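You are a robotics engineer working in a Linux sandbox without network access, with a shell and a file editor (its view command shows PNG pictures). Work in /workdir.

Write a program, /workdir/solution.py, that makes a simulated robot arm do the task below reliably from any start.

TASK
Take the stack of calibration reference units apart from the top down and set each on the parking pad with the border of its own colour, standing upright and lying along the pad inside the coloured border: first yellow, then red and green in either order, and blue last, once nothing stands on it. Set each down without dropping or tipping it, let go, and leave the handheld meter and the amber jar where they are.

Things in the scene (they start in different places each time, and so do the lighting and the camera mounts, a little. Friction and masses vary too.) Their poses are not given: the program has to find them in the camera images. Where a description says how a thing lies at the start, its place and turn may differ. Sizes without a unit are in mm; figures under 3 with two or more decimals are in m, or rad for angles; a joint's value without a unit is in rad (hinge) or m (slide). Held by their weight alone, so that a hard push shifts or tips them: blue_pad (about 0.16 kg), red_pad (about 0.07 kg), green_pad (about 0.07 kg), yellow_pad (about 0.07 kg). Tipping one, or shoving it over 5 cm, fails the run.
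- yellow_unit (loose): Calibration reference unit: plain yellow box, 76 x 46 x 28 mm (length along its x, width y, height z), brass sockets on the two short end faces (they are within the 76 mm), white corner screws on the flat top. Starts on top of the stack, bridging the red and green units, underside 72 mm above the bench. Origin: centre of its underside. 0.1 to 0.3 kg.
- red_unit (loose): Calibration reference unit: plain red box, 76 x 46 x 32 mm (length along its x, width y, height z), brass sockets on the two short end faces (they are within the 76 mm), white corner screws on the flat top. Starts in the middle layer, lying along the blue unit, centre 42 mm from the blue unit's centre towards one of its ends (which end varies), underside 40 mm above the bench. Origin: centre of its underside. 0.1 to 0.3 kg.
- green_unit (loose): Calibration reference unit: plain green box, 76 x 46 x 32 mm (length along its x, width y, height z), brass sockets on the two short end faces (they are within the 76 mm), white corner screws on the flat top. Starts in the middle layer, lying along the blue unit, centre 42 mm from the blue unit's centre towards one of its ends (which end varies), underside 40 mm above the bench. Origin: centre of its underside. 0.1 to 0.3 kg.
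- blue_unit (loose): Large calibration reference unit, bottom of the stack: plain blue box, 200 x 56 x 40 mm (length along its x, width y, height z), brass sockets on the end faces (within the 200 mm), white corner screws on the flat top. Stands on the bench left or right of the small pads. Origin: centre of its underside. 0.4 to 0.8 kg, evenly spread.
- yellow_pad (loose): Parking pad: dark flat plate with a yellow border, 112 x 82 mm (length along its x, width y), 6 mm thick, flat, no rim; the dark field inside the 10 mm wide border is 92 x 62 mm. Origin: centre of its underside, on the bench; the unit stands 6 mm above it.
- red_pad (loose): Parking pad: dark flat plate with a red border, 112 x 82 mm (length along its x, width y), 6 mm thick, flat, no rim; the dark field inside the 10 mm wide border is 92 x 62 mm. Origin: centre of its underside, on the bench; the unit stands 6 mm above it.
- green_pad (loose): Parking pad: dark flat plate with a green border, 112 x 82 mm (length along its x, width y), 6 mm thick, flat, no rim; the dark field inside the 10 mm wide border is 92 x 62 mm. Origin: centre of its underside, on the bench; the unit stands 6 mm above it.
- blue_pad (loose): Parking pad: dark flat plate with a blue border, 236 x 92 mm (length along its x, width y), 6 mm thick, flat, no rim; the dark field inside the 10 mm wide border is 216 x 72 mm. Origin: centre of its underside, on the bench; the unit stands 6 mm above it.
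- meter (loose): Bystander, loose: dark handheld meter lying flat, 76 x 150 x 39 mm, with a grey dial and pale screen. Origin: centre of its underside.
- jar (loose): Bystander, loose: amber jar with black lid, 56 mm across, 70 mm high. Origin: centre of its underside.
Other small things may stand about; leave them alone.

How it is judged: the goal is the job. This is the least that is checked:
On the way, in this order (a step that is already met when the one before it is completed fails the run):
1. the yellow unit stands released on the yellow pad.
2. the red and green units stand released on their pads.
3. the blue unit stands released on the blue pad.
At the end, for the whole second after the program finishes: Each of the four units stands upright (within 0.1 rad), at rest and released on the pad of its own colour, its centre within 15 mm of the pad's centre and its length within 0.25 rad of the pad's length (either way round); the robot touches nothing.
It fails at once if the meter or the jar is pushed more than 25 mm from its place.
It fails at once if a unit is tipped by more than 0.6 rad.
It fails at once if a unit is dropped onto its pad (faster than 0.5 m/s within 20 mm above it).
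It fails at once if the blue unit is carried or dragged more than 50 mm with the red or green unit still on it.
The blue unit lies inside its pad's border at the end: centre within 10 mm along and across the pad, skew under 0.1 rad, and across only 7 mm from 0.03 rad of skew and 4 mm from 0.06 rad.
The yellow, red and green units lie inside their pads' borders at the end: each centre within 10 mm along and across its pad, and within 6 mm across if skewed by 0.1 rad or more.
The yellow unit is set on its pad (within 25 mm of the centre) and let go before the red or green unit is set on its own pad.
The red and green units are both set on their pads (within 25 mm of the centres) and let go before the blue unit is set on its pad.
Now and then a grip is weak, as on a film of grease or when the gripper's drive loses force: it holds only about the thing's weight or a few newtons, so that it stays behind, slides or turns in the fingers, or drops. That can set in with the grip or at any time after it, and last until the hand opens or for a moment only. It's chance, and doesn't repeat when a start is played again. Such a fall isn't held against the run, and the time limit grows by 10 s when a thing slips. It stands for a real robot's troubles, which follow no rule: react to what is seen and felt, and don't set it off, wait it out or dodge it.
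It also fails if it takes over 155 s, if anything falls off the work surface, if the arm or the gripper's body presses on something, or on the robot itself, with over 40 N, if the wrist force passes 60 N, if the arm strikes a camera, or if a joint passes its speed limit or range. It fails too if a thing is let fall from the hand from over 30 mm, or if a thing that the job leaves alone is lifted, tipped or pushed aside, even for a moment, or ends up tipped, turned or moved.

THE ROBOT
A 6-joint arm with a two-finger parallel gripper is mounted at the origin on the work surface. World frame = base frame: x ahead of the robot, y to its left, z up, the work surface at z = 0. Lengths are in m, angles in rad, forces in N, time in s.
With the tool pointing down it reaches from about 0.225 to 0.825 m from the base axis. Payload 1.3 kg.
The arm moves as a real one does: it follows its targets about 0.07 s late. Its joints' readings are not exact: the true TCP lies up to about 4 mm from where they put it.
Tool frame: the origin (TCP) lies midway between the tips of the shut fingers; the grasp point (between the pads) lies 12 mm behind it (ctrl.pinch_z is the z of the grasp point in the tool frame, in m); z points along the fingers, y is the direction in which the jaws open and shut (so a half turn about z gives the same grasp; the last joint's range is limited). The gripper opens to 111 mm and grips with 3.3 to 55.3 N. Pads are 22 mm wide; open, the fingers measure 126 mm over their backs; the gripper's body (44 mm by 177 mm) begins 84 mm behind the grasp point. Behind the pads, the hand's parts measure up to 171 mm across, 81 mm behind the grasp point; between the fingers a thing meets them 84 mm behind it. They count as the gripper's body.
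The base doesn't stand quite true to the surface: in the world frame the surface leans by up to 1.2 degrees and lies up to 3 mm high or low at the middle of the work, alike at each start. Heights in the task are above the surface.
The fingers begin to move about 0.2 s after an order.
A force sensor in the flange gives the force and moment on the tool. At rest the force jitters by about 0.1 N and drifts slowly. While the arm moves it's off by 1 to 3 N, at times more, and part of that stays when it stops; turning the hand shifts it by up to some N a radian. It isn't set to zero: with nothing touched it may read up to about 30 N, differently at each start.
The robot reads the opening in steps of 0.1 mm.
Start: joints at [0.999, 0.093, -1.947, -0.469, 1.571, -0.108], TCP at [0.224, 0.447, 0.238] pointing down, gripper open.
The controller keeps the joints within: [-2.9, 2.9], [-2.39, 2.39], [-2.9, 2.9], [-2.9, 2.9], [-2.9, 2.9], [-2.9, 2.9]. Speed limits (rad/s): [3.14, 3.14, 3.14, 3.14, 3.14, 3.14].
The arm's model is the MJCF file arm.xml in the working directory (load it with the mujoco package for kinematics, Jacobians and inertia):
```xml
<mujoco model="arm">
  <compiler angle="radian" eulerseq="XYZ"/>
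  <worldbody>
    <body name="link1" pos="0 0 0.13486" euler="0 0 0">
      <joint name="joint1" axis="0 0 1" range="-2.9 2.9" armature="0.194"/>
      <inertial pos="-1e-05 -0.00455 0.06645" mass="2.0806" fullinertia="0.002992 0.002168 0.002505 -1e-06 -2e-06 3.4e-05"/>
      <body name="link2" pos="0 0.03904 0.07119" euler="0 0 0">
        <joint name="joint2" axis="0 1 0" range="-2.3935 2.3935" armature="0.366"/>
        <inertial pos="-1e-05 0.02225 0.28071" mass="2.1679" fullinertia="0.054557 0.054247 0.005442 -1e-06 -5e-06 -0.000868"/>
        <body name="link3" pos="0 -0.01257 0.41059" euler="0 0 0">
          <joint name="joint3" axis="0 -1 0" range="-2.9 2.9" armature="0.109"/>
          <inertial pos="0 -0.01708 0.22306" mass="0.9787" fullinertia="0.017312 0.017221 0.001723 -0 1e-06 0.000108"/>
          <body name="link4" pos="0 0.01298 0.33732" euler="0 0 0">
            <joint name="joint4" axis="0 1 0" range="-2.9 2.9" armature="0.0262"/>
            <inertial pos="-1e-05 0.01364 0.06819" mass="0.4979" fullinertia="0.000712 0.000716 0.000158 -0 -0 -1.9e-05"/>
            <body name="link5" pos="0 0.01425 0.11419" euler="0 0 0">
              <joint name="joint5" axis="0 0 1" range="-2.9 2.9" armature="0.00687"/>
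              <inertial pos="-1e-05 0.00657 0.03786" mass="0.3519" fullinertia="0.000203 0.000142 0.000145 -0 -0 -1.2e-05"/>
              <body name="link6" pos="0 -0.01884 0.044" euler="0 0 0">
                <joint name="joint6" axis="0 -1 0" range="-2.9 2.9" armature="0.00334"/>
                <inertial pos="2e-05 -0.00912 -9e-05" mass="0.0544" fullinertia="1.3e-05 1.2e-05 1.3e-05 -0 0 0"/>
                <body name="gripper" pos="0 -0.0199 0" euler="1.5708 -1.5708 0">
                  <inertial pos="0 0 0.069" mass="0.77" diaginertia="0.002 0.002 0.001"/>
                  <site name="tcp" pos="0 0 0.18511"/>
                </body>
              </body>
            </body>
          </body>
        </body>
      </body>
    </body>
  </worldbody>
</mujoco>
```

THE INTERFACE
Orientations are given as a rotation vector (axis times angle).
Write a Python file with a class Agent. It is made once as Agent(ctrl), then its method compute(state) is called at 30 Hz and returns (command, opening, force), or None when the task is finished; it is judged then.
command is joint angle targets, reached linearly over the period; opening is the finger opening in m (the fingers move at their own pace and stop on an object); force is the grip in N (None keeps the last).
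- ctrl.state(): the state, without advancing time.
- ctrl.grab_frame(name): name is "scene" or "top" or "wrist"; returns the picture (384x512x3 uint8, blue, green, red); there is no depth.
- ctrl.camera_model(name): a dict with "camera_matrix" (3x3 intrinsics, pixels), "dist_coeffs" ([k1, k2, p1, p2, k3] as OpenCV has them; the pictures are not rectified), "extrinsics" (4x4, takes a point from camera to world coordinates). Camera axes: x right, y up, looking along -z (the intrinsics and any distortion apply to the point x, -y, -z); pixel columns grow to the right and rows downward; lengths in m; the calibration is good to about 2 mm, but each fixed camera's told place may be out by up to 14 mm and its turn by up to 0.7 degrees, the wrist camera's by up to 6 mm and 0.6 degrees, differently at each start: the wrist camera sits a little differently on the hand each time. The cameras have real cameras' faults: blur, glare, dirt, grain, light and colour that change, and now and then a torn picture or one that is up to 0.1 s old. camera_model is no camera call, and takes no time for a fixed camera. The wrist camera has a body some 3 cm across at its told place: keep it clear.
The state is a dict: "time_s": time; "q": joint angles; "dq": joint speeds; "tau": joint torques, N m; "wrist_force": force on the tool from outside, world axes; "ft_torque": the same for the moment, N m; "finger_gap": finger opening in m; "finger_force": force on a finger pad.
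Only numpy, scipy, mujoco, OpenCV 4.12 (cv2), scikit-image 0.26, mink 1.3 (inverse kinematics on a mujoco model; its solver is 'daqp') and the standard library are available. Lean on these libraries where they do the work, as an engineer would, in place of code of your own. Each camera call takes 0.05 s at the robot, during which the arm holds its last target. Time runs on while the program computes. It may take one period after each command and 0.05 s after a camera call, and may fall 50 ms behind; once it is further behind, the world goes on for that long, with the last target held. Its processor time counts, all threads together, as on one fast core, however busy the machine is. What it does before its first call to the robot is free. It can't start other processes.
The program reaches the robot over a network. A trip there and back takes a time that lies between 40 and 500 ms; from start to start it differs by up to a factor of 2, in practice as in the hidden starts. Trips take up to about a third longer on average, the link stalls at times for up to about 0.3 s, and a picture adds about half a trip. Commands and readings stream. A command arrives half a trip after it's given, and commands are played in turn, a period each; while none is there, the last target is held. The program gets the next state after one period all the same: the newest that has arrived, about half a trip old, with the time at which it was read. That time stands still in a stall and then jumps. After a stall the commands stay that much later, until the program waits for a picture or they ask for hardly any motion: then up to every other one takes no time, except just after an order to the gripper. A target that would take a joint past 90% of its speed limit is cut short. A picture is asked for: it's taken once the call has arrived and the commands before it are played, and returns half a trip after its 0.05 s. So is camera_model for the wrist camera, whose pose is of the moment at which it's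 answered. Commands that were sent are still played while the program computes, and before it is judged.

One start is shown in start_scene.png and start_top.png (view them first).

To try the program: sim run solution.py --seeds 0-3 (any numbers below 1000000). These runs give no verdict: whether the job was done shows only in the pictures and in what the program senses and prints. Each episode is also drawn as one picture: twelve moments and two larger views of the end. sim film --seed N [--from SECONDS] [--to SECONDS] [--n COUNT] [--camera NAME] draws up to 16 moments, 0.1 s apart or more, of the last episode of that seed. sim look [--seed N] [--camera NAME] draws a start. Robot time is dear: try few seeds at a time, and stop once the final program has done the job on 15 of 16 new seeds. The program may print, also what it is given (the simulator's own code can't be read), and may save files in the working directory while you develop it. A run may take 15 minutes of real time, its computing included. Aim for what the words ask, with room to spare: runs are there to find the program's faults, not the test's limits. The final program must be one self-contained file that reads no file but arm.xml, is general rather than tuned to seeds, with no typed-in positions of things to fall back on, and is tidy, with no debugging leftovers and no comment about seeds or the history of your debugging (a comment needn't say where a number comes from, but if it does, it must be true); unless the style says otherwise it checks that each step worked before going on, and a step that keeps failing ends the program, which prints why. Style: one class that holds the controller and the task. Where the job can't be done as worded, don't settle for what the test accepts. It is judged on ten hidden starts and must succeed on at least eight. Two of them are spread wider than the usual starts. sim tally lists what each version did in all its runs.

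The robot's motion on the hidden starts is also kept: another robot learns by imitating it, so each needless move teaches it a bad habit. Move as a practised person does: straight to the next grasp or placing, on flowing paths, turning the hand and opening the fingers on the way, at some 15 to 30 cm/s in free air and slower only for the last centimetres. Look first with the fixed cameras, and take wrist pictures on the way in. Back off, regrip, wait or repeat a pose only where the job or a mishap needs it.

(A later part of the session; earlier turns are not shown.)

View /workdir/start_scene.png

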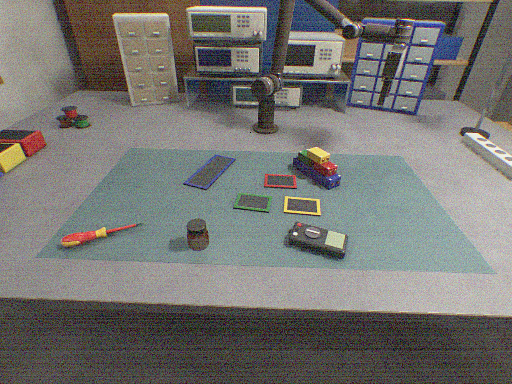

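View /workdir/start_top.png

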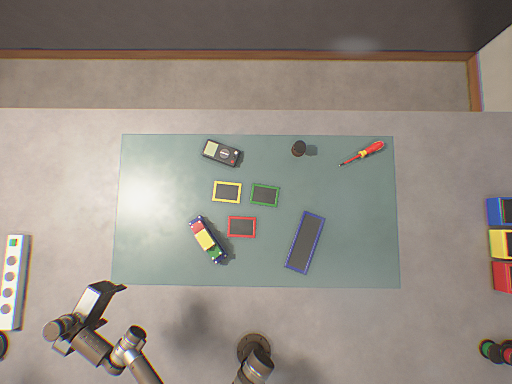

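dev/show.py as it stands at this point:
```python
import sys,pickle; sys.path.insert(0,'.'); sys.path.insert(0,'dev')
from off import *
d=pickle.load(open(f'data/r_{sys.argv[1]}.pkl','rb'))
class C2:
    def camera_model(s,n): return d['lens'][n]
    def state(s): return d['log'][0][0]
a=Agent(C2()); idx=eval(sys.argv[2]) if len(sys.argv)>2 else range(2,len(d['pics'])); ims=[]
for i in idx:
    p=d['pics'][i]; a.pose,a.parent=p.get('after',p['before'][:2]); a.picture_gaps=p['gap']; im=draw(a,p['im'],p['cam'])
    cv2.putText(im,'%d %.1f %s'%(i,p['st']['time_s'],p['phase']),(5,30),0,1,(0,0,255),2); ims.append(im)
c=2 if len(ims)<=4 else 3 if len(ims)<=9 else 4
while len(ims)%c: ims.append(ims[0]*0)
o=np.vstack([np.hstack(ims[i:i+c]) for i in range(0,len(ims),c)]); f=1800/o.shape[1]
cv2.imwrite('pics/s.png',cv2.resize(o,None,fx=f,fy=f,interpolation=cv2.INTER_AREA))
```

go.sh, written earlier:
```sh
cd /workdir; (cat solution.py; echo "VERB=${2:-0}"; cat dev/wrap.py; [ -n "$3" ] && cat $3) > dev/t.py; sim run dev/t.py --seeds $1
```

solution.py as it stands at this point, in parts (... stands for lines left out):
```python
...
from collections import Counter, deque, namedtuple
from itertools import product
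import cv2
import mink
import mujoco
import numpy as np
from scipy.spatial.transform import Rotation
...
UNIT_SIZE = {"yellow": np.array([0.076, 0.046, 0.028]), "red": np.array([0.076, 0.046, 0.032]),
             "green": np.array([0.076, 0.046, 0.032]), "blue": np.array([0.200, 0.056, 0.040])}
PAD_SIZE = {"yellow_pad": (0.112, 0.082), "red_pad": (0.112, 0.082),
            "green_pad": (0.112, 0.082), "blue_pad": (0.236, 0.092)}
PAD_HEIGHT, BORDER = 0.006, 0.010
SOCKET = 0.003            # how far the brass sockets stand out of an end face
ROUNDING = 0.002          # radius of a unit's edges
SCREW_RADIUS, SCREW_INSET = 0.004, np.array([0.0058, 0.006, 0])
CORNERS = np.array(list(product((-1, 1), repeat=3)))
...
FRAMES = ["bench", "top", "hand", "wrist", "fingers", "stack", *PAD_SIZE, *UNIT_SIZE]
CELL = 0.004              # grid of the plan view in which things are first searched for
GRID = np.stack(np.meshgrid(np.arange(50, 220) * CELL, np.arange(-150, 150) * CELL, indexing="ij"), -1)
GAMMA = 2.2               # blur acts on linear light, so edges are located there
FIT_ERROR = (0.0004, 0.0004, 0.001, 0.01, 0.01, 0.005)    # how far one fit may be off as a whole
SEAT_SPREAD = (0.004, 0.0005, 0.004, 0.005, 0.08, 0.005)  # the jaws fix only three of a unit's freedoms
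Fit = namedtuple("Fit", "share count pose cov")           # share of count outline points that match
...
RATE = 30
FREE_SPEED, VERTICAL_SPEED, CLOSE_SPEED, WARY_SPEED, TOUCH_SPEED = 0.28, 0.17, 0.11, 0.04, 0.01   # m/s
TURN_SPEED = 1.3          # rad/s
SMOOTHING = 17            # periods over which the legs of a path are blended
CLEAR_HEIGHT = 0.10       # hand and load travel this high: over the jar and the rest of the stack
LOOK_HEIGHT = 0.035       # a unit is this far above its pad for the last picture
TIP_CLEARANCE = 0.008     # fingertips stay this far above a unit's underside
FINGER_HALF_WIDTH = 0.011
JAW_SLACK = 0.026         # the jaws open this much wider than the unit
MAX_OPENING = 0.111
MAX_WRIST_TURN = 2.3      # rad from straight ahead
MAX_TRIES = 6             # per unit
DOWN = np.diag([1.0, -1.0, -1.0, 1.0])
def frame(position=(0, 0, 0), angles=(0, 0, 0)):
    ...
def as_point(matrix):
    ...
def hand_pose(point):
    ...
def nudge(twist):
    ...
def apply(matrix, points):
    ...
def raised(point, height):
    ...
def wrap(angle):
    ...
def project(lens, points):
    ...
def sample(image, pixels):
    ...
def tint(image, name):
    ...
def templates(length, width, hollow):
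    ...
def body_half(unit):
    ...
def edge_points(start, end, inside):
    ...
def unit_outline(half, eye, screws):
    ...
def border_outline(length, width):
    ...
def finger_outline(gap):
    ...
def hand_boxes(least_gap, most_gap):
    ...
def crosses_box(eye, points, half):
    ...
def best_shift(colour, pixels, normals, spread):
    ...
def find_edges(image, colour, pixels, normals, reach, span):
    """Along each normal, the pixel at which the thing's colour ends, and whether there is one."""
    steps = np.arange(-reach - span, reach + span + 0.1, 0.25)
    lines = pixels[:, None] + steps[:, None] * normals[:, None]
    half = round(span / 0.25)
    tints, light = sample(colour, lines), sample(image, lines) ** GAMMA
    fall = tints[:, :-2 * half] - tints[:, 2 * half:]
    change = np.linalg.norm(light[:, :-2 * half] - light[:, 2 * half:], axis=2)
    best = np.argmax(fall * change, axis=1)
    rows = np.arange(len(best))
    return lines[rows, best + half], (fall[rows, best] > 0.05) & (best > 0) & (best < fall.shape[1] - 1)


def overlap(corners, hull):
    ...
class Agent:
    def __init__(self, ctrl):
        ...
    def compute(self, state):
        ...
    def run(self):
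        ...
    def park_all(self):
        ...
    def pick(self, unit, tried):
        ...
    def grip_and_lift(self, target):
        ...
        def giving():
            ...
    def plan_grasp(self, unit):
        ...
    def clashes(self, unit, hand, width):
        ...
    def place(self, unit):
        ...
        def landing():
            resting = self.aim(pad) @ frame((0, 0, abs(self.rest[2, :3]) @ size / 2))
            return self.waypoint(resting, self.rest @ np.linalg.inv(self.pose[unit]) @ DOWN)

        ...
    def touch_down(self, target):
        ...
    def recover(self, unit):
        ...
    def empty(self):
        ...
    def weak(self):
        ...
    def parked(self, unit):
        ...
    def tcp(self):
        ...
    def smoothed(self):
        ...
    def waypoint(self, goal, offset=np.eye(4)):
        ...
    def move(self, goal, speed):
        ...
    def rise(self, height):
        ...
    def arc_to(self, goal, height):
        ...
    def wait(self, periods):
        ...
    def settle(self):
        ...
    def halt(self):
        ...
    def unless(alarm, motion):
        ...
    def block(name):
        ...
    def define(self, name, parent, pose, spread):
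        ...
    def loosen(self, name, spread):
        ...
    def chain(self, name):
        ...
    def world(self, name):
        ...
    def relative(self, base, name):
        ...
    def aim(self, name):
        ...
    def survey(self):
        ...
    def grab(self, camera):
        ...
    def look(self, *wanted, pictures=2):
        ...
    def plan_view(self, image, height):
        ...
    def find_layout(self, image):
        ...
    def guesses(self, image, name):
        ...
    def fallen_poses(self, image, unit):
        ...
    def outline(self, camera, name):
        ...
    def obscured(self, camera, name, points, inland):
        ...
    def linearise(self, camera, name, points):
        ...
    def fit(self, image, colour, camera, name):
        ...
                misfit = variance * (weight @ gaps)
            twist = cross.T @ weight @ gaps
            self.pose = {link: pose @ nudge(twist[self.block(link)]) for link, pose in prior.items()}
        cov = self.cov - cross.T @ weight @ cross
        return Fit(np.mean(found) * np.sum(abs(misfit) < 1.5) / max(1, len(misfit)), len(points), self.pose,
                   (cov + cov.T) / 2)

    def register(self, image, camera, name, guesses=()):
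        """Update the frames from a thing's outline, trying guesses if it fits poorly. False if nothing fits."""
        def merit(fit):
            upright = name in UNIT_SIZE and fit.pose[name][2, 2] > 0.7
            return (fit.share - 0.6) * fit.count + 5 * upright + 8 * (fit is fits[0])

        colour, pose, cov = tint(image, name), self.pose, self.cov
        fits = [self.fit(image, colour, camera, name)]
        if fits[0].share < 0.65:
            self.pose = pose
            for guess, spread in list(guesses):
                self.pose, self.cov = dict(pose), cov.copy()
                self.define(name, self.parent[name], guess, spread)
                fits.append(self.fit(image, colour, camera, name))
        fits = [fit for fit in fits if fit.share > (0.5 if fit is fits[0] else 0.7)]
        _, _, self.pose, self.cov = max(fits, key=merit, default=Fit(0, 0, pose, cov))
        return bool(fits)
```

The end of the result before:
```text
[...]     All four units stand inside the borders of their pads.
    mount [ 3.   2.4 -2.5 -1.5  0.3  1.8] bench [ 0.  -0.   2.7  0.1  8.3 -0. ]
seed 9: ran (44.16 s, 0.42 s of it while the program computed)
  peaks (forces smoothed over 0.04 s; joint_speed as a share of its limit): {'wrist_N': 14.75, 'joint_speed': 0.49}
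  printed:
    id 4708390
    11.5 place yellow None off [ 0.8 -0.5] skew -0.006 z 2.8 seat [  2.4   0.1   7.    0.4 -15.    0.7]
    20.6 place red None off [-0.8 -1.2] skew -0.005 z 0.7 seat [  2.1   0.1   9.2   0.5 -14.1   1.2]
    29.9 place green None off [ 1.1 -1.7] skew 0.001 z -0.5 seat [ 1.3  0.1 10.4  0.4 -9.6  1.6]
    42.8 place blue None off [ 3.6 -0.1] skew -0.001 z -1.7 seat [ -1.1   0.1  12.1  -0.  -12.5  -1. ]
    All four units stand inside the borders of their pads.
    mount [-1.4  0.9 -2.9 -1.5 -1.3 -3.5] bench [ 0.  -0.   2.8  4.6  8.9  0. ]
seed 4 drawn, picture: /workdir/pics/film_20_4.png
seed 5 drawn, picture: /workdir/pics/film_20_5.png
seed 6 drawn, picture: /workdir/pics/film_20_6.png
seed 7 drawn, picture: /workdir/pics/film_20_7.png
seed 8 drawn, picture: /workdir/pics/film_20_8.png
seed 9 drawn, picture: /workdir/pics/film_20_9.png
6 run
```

```bash
cd /workdir; python3 dev/show.py 4650961 '[3,8,9,10,11,13,14,15,16]'
```

View /workdir/pics/s.png

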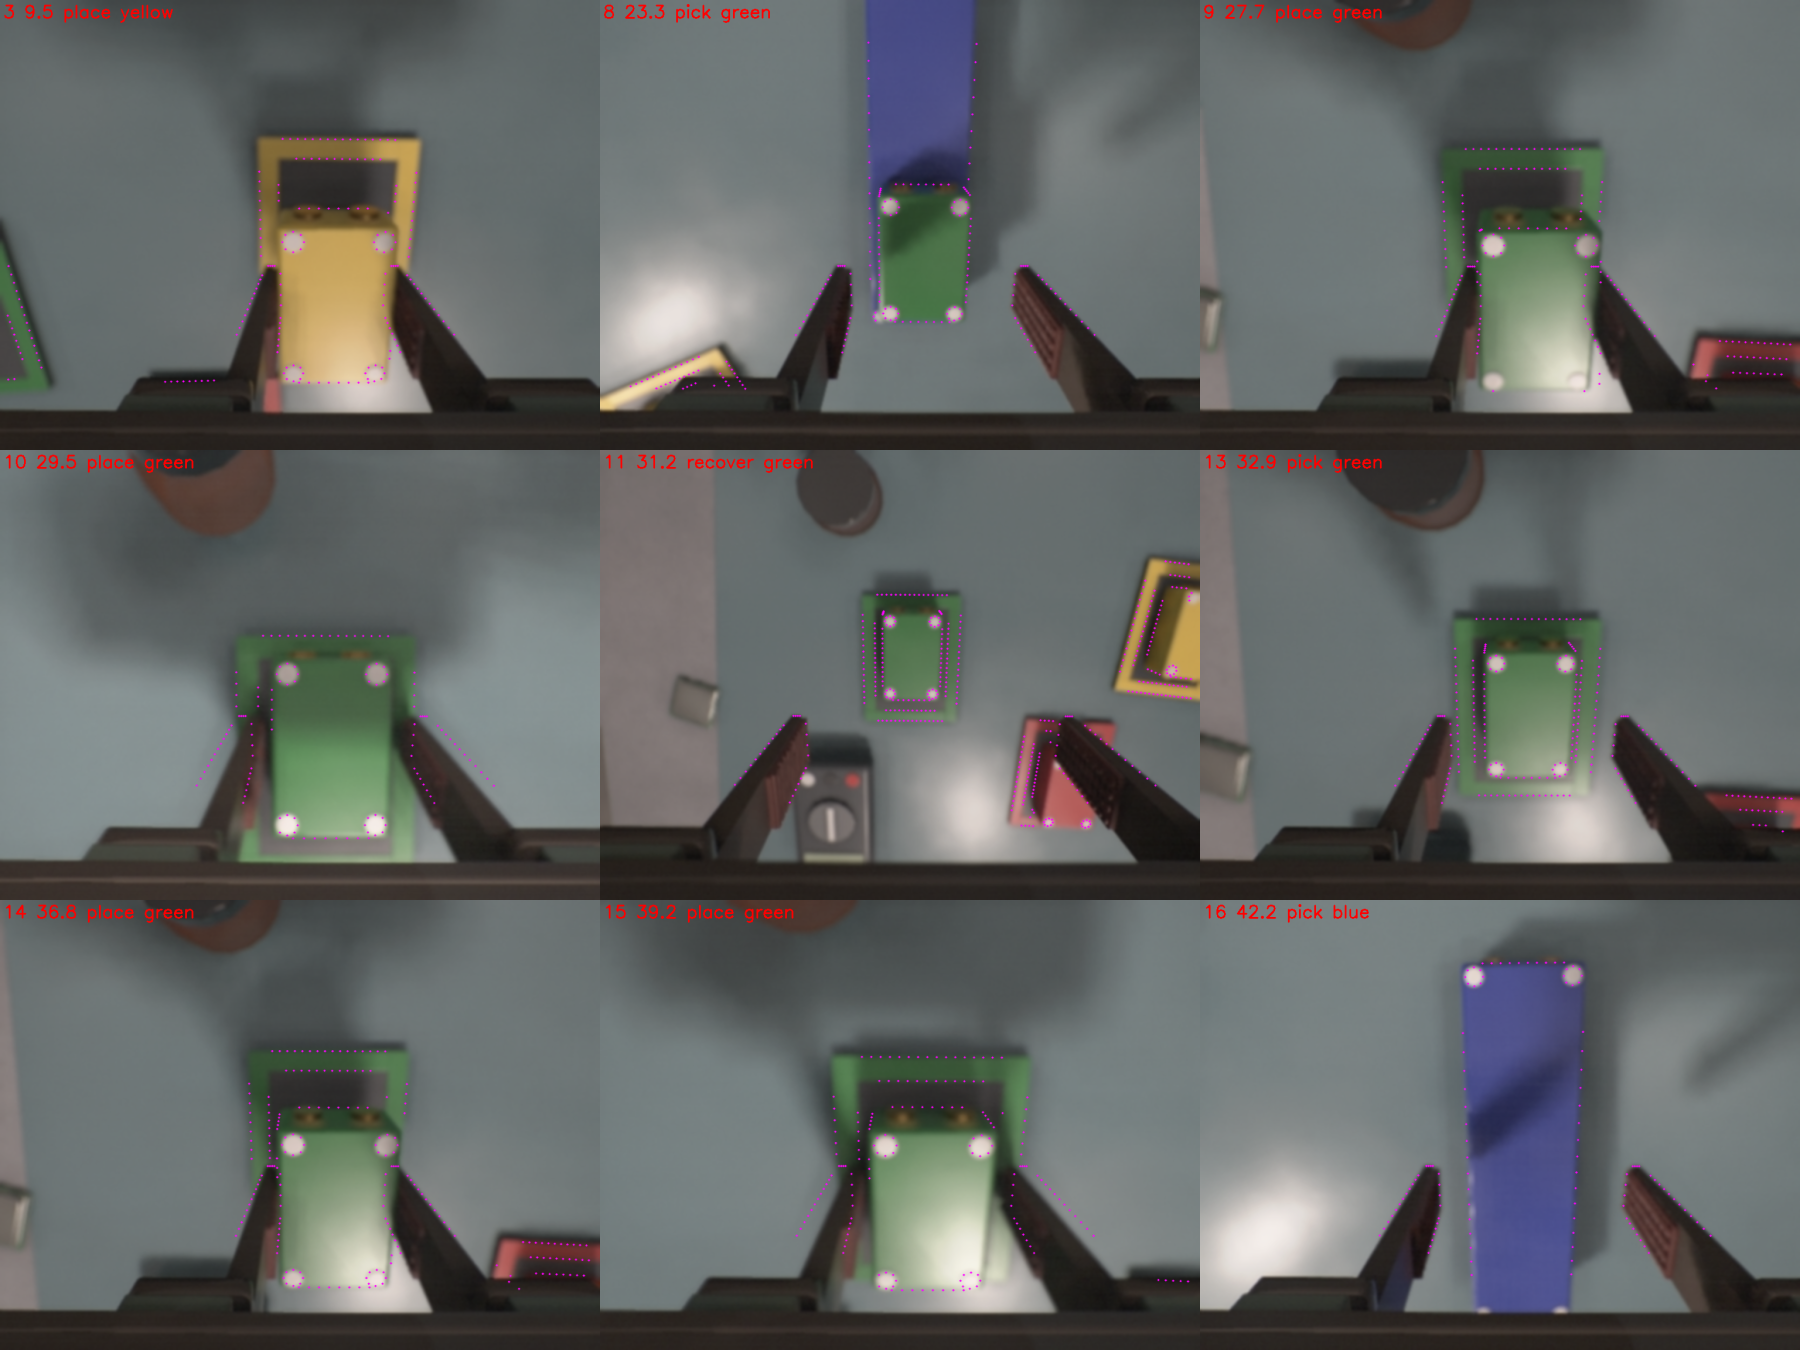

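```bash
cd /workdir; python3 - <<'E'
s=open('solution.py').read()
def rep(a,b):
    global s
    assert s.count(a)==1,a
    s=s.replace(a,b)
a=s.index("    def register")
s=s[:a]+'''    def register(self, image, camera, name, guesses=()):
        """Update the frames from a thing's outline, trying guesses if it fits poorly. False if nothing fits."""
        def merit(fit):
            # Glare can hide edges, so a match says more than a miss; in doubt, the likelier pose wins.
            upright = name in UNIT_SIZE and fit.count > 0 and fit.pose[name][2, 2] > 0.7
            return (fit.share - 0.3 * (1 - fit.share)) * fit.count + 4 * upright + 10 * (fit is expected)

        colour, pose, cov = tint(image, name), self.pose, self.cov
        expected = self.fit(image, colour, camera, name)
        fits = [expected]
        if expected.share < 0.65:
            self.pose = pose
            for guess, spread in list(guesses):
                self.pose, self.cov = dict(pose), cov.copy()
                self.define(name, self.parent[name], guess, spread)
                fits.append(self.fit(image, colour, camera, name))
        best = max(fits, key=merit)
        good = best.share > (0.45 if best is expected else 0.6)
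        self.pose, self.cov = (best.pose, best.cov) if good else (pose, cov)
        return good
'''
rep("(fall[rows, best] > 0.05)","(fall[rows, best] > 0.03)")
rep("""            return self.waypoint(resting, self.rest""","""            # As the pad takes the unit's weight, the arm gives way outwards.
            resting[:2, 3] *= 1 - (0.0025 if long_unit else 0.0012) / np.linalg.norm(resting[:2, 3])
            return self.waypoint(resting, self.rest""")
open('solution.py','w').write(s)
E
cat > dev/drop.py <<'E'

Logged=Agent
class Agent(Logged):
    def __init__(s,c):
        super().__init__(c); s.rng=np.random.default_rng(s.id); s.n=Counter(); s.at={u:int(s.rng.uniform(8,45)) for u in UNIT_SIZE}; print('drops',s.at)
    def compute(s,st):
        r=super().compute(st)
        if r and s.phase.startswith('place'):
            u=s.phase[6:]; s.n[u]+=1
            if s.at[u]<=s.n[u]<s.at[u]+7 and r[1]==0: return r[0],s.width+.003,r[2]
        return r
E
bash dev/go.sh 10-12 0 dev/drop.py
```

```text
seed 10: ran (46.28 s, 1.31 s of it while the program computed)
  peaks (forces smoothed over 0.04 s; joint_speed as a share of its limit): {'wrist_N': 6.7, 'joint_speed': 0.39}
  printed:
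    id 4928657
    drops {'yellow': 16, 'red': 23, 'green': 31, 'blue': 18}
    6.2 place yellow slipped out of the fingers off [282.1 -11. ] skew 1.233 
    The yellow unit slipped out of the fingers; looking for it again.
       t=6.2 tcp [528.4 122.7 117.3]
       #3 8.0 True yellow:0.91/82*0.00 yellow_pad:1.00/120 red_pad:1.00/66 green_pad:1.00/40 hand [-0.2  1.1  0.9  0.4 -0.9  2.1]
       found yellow [511.8 171.6  12.7] up [ 0.7 -1.1  9.9] set()
    16.8 place yellow None off [-1.1 -0.5] skew 0.008 z 1.4 seat [  2.3   0.3   8.5  -2.1 -11.5  -1.2]
    The grip is weak; gripping again.
    24.0 place red slipped out of the fingers off [344.  203.9] skew 1.355 
    The red unit slipped out of the fingers; looking for it again.
       t=24.0 tcp [602.9 100.8 110.2]
       #9 25.8 False -red:0.00/0*0.00 -red:0.00/0*0.00 hand [ 0. -0.  0. -0.  0.  0.]
       #11 27.4 True red:0.86/84*0.00 yellow_pad:0.94/114 red_pad:1.00/120 green_pad:1.00/76 hand [ 0.3  1.5  0.6 -0.4  0.7  0.8]
       found red [562.1 126.6  17.6] up [-0.4  0.1 10. ] {'yellow'}
    36.6 place red None off [-0.6  0.1] skew 0.004 z -0.2 seat [  1.3  -0.    9.6   0.1 -60.2   0.3]
    42.9 place green slipped out of the fingers off [ 385.  -102.7] skew 1.400 
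    The green unit slipped out of the fingers; looking for it again.
       t=42.9 tcp [452.8 -12.5 109.4]
       #17 44.4 True green:0.77/52*0.00 yellow_pad:1.00/83 red_pad:1.00/78 green_pad:0.98/120 blue_pad:1.00/21 hand [ 0.2 -0.4  2.4 -1.1  3.2  6.7]
       found green [455.1  22.5  41.2] up [-8.   6.  -0.1] {'yellow', 'red'}
    Giving up: the green unit lies on its side and is too long to be righted.
    weak 28 (5.8083, 'place yellow') (42.9, 'place green')
    mount [ 5.1  2.8  1.6  2.7 -0.5 -5.3] bench [ 0.   0.   3.2 -3.2  8.5 -0. ]
seed 11: ran (94.65 s, 2.13 s of it while the program computed)
  peaks (forces smoothed over 0.04 s; joint_speed as a share of its limit): {'wrist_N': 19.62, 'joint_speed': 0.52}
  printed:
    id 4580822
    drops {'yellow': 35, 'red': 22, 'green': 23, 'blue': 28}
    7.5 place yellow slipped out of the fingers off [317.5 -84.9] skew -0.991 
    The yellow unit slipped out of the fingers; looking for it again.
       t=7.5 tcp [ 474.  -141.7   94.3]
       #3 9.4 True -yellow:0.00/0*0.00 yellow:0.71/70*0.00 yellow_pad:0.99/84 red_pad:1.00/59 green_pad:1.00/38 blue_pad:1.00/90 hand [ 0.3 -0.3 -0.3 -0.2  0.6  0.3]
       found yellow [ 449.5 -124.    46.6] up [-0.5  0.4 10. ] set()
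       #6 11.1 True yellow:0.95/73*0.28 yellow_pad:1.00/79 green_pad:1.00/45 blue_pad:1.00/26 hand [ 0.4  1.4 -0.6 -1.1  0.   1.1]
    17.5 place yellow None off [0.7 0.2] skew 0.003 z -0.3 seat [-0.4  0.1  5.8  0.3 -3.6 -0.7]
    23.6 place red slipped out of the fingers off [149.6  64.5] skew -1.088 
    The red unit slipped out of the fingers; looking for it again.
       t=23.6 tcp [621.   -1.5  94.1]
       #10 25.1 True red:0.99/69*0.00 yellow_pad:1.00/40 red_pad:1.00/78 green_pad:0.88/120 hand [ 3.6 -1.3  0.6 -0.4  2.6 -1.9]
       found red [596.4  29.5  19.8] up [-0.1  0.  10. ] {'yellow'}
    The grip is weak; gripping again.
    34.5 place red None off [ 1.4 -0.1] skew -0.001 z -0.1 seat [ -1.3   0.1   9.5  -0.9 -19.6  -0.9]
    40.4 place green slipped out of the fingers off [ 119.1 -206.6] skew -1.222 
    The green unit slipped out of the fingers; looking for it again.
       t=40.4 tcp [464.3  52.6 102.7]
       #16 42.0 True green:0.99/73*0.00 yellow_pad:0.99/77 red_pad:1.00/64 green_pad:0.89/85 hand [-0.8 -1.4  2.6  1.7  0.4  0.2]
       found green [474.   67.   19.1] up [-0.2 -0.  10. ] {'red', 'yellow'}
    50.0 place green None off [ 1.8 -0.7] skew 0.004 z 0.6 seat [  2.4  -0.    9.8  -0.7 -22.9  -1.3]
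    56.6 place blue slipped out of the fingers off [ -59.7 -494.3] skew 0.746 
    The blue unit slipped out of the fingers; looking for it again.
       t=56.6 tcp [ 487.8 -113.4  109.2]
       #22 58.2 True blue:0.91/92*0.00 yellow_pad:0.91/74 red_pad:1.00/93 green_pad:0.93/59 blue_pad:1.00/78 hand [ 1.6 -3.9  1.5  4.8  2.4 -0.2]
       #23 58.6 True yellow_pad:0.92/74 green_pad:0.87/60 yellow:0.80/65 green:0.61/44*0.61 red_pad:1.00/93 blue_pad:0.99/82 hand [ 0.8  0.3  0.5 -0.6  2.   1.7]
       found blue [489.3 -68.   20.5] up [0.1 1.3 9.9] {'red', 'green'}
    61.6 pick blue could not be reached, as the fingers met something gap 82.0 F 5.8
    The blue unit could not be reached, as the fingers met something; looking for it again.
       t=61.6 tcp [491.1 -73.5  28. ]
       #26 63.5 True yellow_pad:1.00/59 green_pad:0.88/72 yellow:0.98/56 green:0.65/48*0.65 red_pad:1.00/93 blue_pad:1.00/70 hand [ 0.2 -0.4  0.4  1.   1.3  1.6]
       found blue [488.7 -69.3  22.3] up [0.  1.4 9.9] {'red', 'green'}
    66.6 pick blue could not be reached, as the fingers met something gap 82.0 F 5.2
    The blue unit could not be reached, as the fingers met something; looking for it again.
       t=66.6 tcp [490.6 -73.9  27.8]
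       #29 68.5 True yellow_pad:0.96/49 green_pad:0.86/73 yellow:0.95/58 green:0.55/47*0.55 red_pad:1.00/93 blue_pad:1.00/71 hand [ 0.2  1.7  0.5 -1.9  0.8  2.6]
       found blue [488.6 -69.3  22.6] up [0.  1.4 9.9] {'red', 'green'}
    71.5 pick blue could not be reached, as the fingers met something gap 82.0 F 5.3
    The blue unit could not be reached, as the fingers met something; looking for it again.
       t=71.5 tcp [491.  -73.8  26.8]
       #32 73.5 True yellow_pad:0.96/49 green_pad:0.89/74 yellow:0.92/61 green:0.58/48*0.58 red_pad:1.00/93 blue_pad:0.99/70 hand [ 0.2  1.5  0.5 -1.5  0.9  2.1]
       found blue [488.5 -69.3  22.7] up [0.  1.4 9.9] {'red', 'green'}
    83.8 place blue None off [-0.2  0.7] skew 0.004 z -2.2 seat [ 0.5  0.2 12.5 -0.3 -5.4  1.3]
    92.1 place yellow None off [-1.1 -0.8] skew -0.005 z -1.0 seat [-0.8  0.   5.6  0.  -5.5 -1.3]
    All four units stand inside the borders of their pads.
    weak 40 (7.1417, 'place yellow') (56.5833, 'place blue')
    mount [ 0.7  4.5  1.1  0.8  8.3 -1.4] bench [ 0.1  0.   6.4 -2.6 14.8 -0. ]
seed 12: ran (14.47 s, 0.48 s of it while the program computed)
  peaks (forces smoothed over 0.04 s; joint_speed as a share of its limit): {'wrist_N': 6.43, 'joint_speed': 0.5}
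  printed:
    Traceback (most recent call last):
      File "/workdir/dev/t.py", line 833, in compute
        try: r=super().compute(st)
               ~~~~~~~~~~~~~~~^^^^
      File "/workdir/dev/t.py", line 278, in compute
        next(self.script)
        ~~~~^^^^^^^^^^^^^
      File "/workdir/dev/t.py", line 292, in run
        yield from self.park_all()
      File "/workdir/dev/t.py", line 307, in park_all
        trouble = (yield from self.pick(unit, tries[unit] > 1)) or (yield from self.place(unit))
                   ^^^^^^^^^^^^^^^^^^^^^^^^^^^^^^^^^^^^^^^^^^^
      File "/workdir/dev/t.py", line 822, in pick
        s.phase='pick '+u; s.hz=''; r=yield from super().pick(u,*a)
                                      ^^^^^^^^^^^^^^^^^^^^^^^^^^^^^
      File "/workdir/dev/t.py", line 326, in pick
        if not self.look(unit):
               ~~~~~~~~~^^^^^^
      File "/workdir/dev/t.py", line 816, in look
        s.L=[]; n=len(s.pics); r=super().look(*w,**k); s.pics[-1]['want']=w
                                 ~~~~~~~~~~~~^^^^^^^^
      File "/workdir/dev/t.py", line 607, in look
        if all([self.register(image, "wrist", name, self.guesses(image, name)) for name in wanted]):
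                ~~~~~~~~~~~~~^^^^^^^^^^^^^^^^^^^^^^^^^^^^^^^^^^^^^^^^^^^^^^^^^
      File "/workdir/dev/t.py", line 809, in register
        s.F=[]; ok=super().register(im,cam,n,*a,**k); f=[f for f in s.F if f.pose is s.pose] or s.F
                   ~~~~~~~~~~~~~~~~^^^^^^^^^^^^^^^^^
      File "/workdir/dev/t.py", line 787, in register
        fits.append(self.fit(image, colour, camera, name))
                    ~~~~~~~~^^^^^^^^^^^^^^^^^^^^^^^^^^^^^
      File "/workdir/dev/t.py", line 807, in fit
        f=super().fit(*a); s.F.append(f); return f
      File "/workdir/dev/t.py", line 748, in fit
        points, normals = self.outline(camera, name)
                          ~~~~~~~~~~~~^^^^^^^^^^^^^^
      File "/workdir/dev/t.py", line 699, in outline
        rows = np.concatenate(rows)
    ValueError: need at least one array to concatenate
    id 4705707
    drops {'yellow': 11, 'red': 32, 'green': 17, 'blue': 39}
    8.2 place yellow slipped out of the fingers off [-469.4  -12.1] skew -0.456 
    The yellow unit slipped out of the fingers; looking for it again.
       t=8.2 tcp [ 599.5 -188.1  124.3]
       #3 9.8 True yellow:0.90/50*0.15 green_pad:1.00/84 hand [ 0.3  0.6  0.9 -1.  -0.1  0.6]
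       found yellow [ 495.9 -154.9   31.2] up [-1.2  9.1 -4. ] set()
    Traceback (most recent call last):
      File "/workdir/dev/t.py", line 833, in compute
        try: r=super().compute(st)
               ~~~~~~~~~~~~~~~^^^^
      File "/workdir/dev/t.py", line 278, in compute
        next(self.script)
        ~~~~^^^^^^^^^^^^^
      File "/workdir/dev/t.py", line 292, in run
        yield from self.park_all()
      File "/workdir/dev/t.py", line 307, in park_all
        trouble = (yield from self.pick(unit, tries[unit] > 1)) or (yield from self.place(unit))
                   ^^^^^^^^^^^^^^^^^^^^^^^^^^^^^^^^^^^^^^^^^^^
      File "/workdir/dev/t.py", line 822, in pick
        s.phase='pick '+u; s.hz=''; r=yield from super().pick(u,*a)
                                      ^^^^^^^^^^^^^^^^^^^^^^^^^^^^^
      File "/workdir/dev/t.py", line 326, in pick
        if not self.look(unit):
               ~~~~~~~~~^^^^^^
      File "/workdir/dev/t.py", line 816, in look
        s.L=[]; n=len(s.pics); r=super().look(*w,**k); s.pics[-1]['want']=w
                                 ~~~~~~~~~~~~^^^^^^^^
      File "/workdir/dev/t.py", line 607, in look
        if all([self.register(image, "wrist", name, self.guesses(image, name)) for name in wanted]):
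                ~~~~~~~~~~~~~^^^^^^^^^^^^^^^^^^^^^^^^^^^^^^^^^^^^^^^^^^^^^^^^^
      File "/workdir/dev/t.py", line 809, in register
        s.F=[]; ok=super().register(im,cam,n,*a,**k); f=[f for f in s.F if f.pose is s.pose] or s.F
                   ~~~~~~~~~~~~~~~~^^^^^^^^^^^^^^^^^
      File "/workdir/dev/t.py", line 787, in register
        fits.append(self.fit(image, colour, camera, name))
                    ~~~~~~~~^^^^^^^^^^^^^^^^^^^^^^^^^^^^^
      File "/workdir/dev/t.py", line 807, in fit
        f=super().fit(*a); s.F.append(f); return f
      File "/workdir/dev/t.py", line 748, in fit
        points, normals = self.outline(camera, name)
                          ~~~~~~~~~~~~^^^^^^^^^^^^^^
      File "/workdir/dev/t.py", line 699, in outline
        rows = np.concatenate(rows)
    ValueError: need at least one array to concatenate
    
    weak 11 (7.825, 'place yellow') (8.1167, 'place yellow')
    mount [ 1.  -0.7 -4.5  1.9 -2.7 -0.9] bench [ 0.  -0.   0.7  3.4  3.4  0. ]
seed 10 drawn, picture: /workdir/pics/film_23_10.png
seed 11 drawn, picture: /workdir/pics/film_23_11.png
seed 12 drawn, picture: /workdir/pics/film_23_12.png
3 run
```

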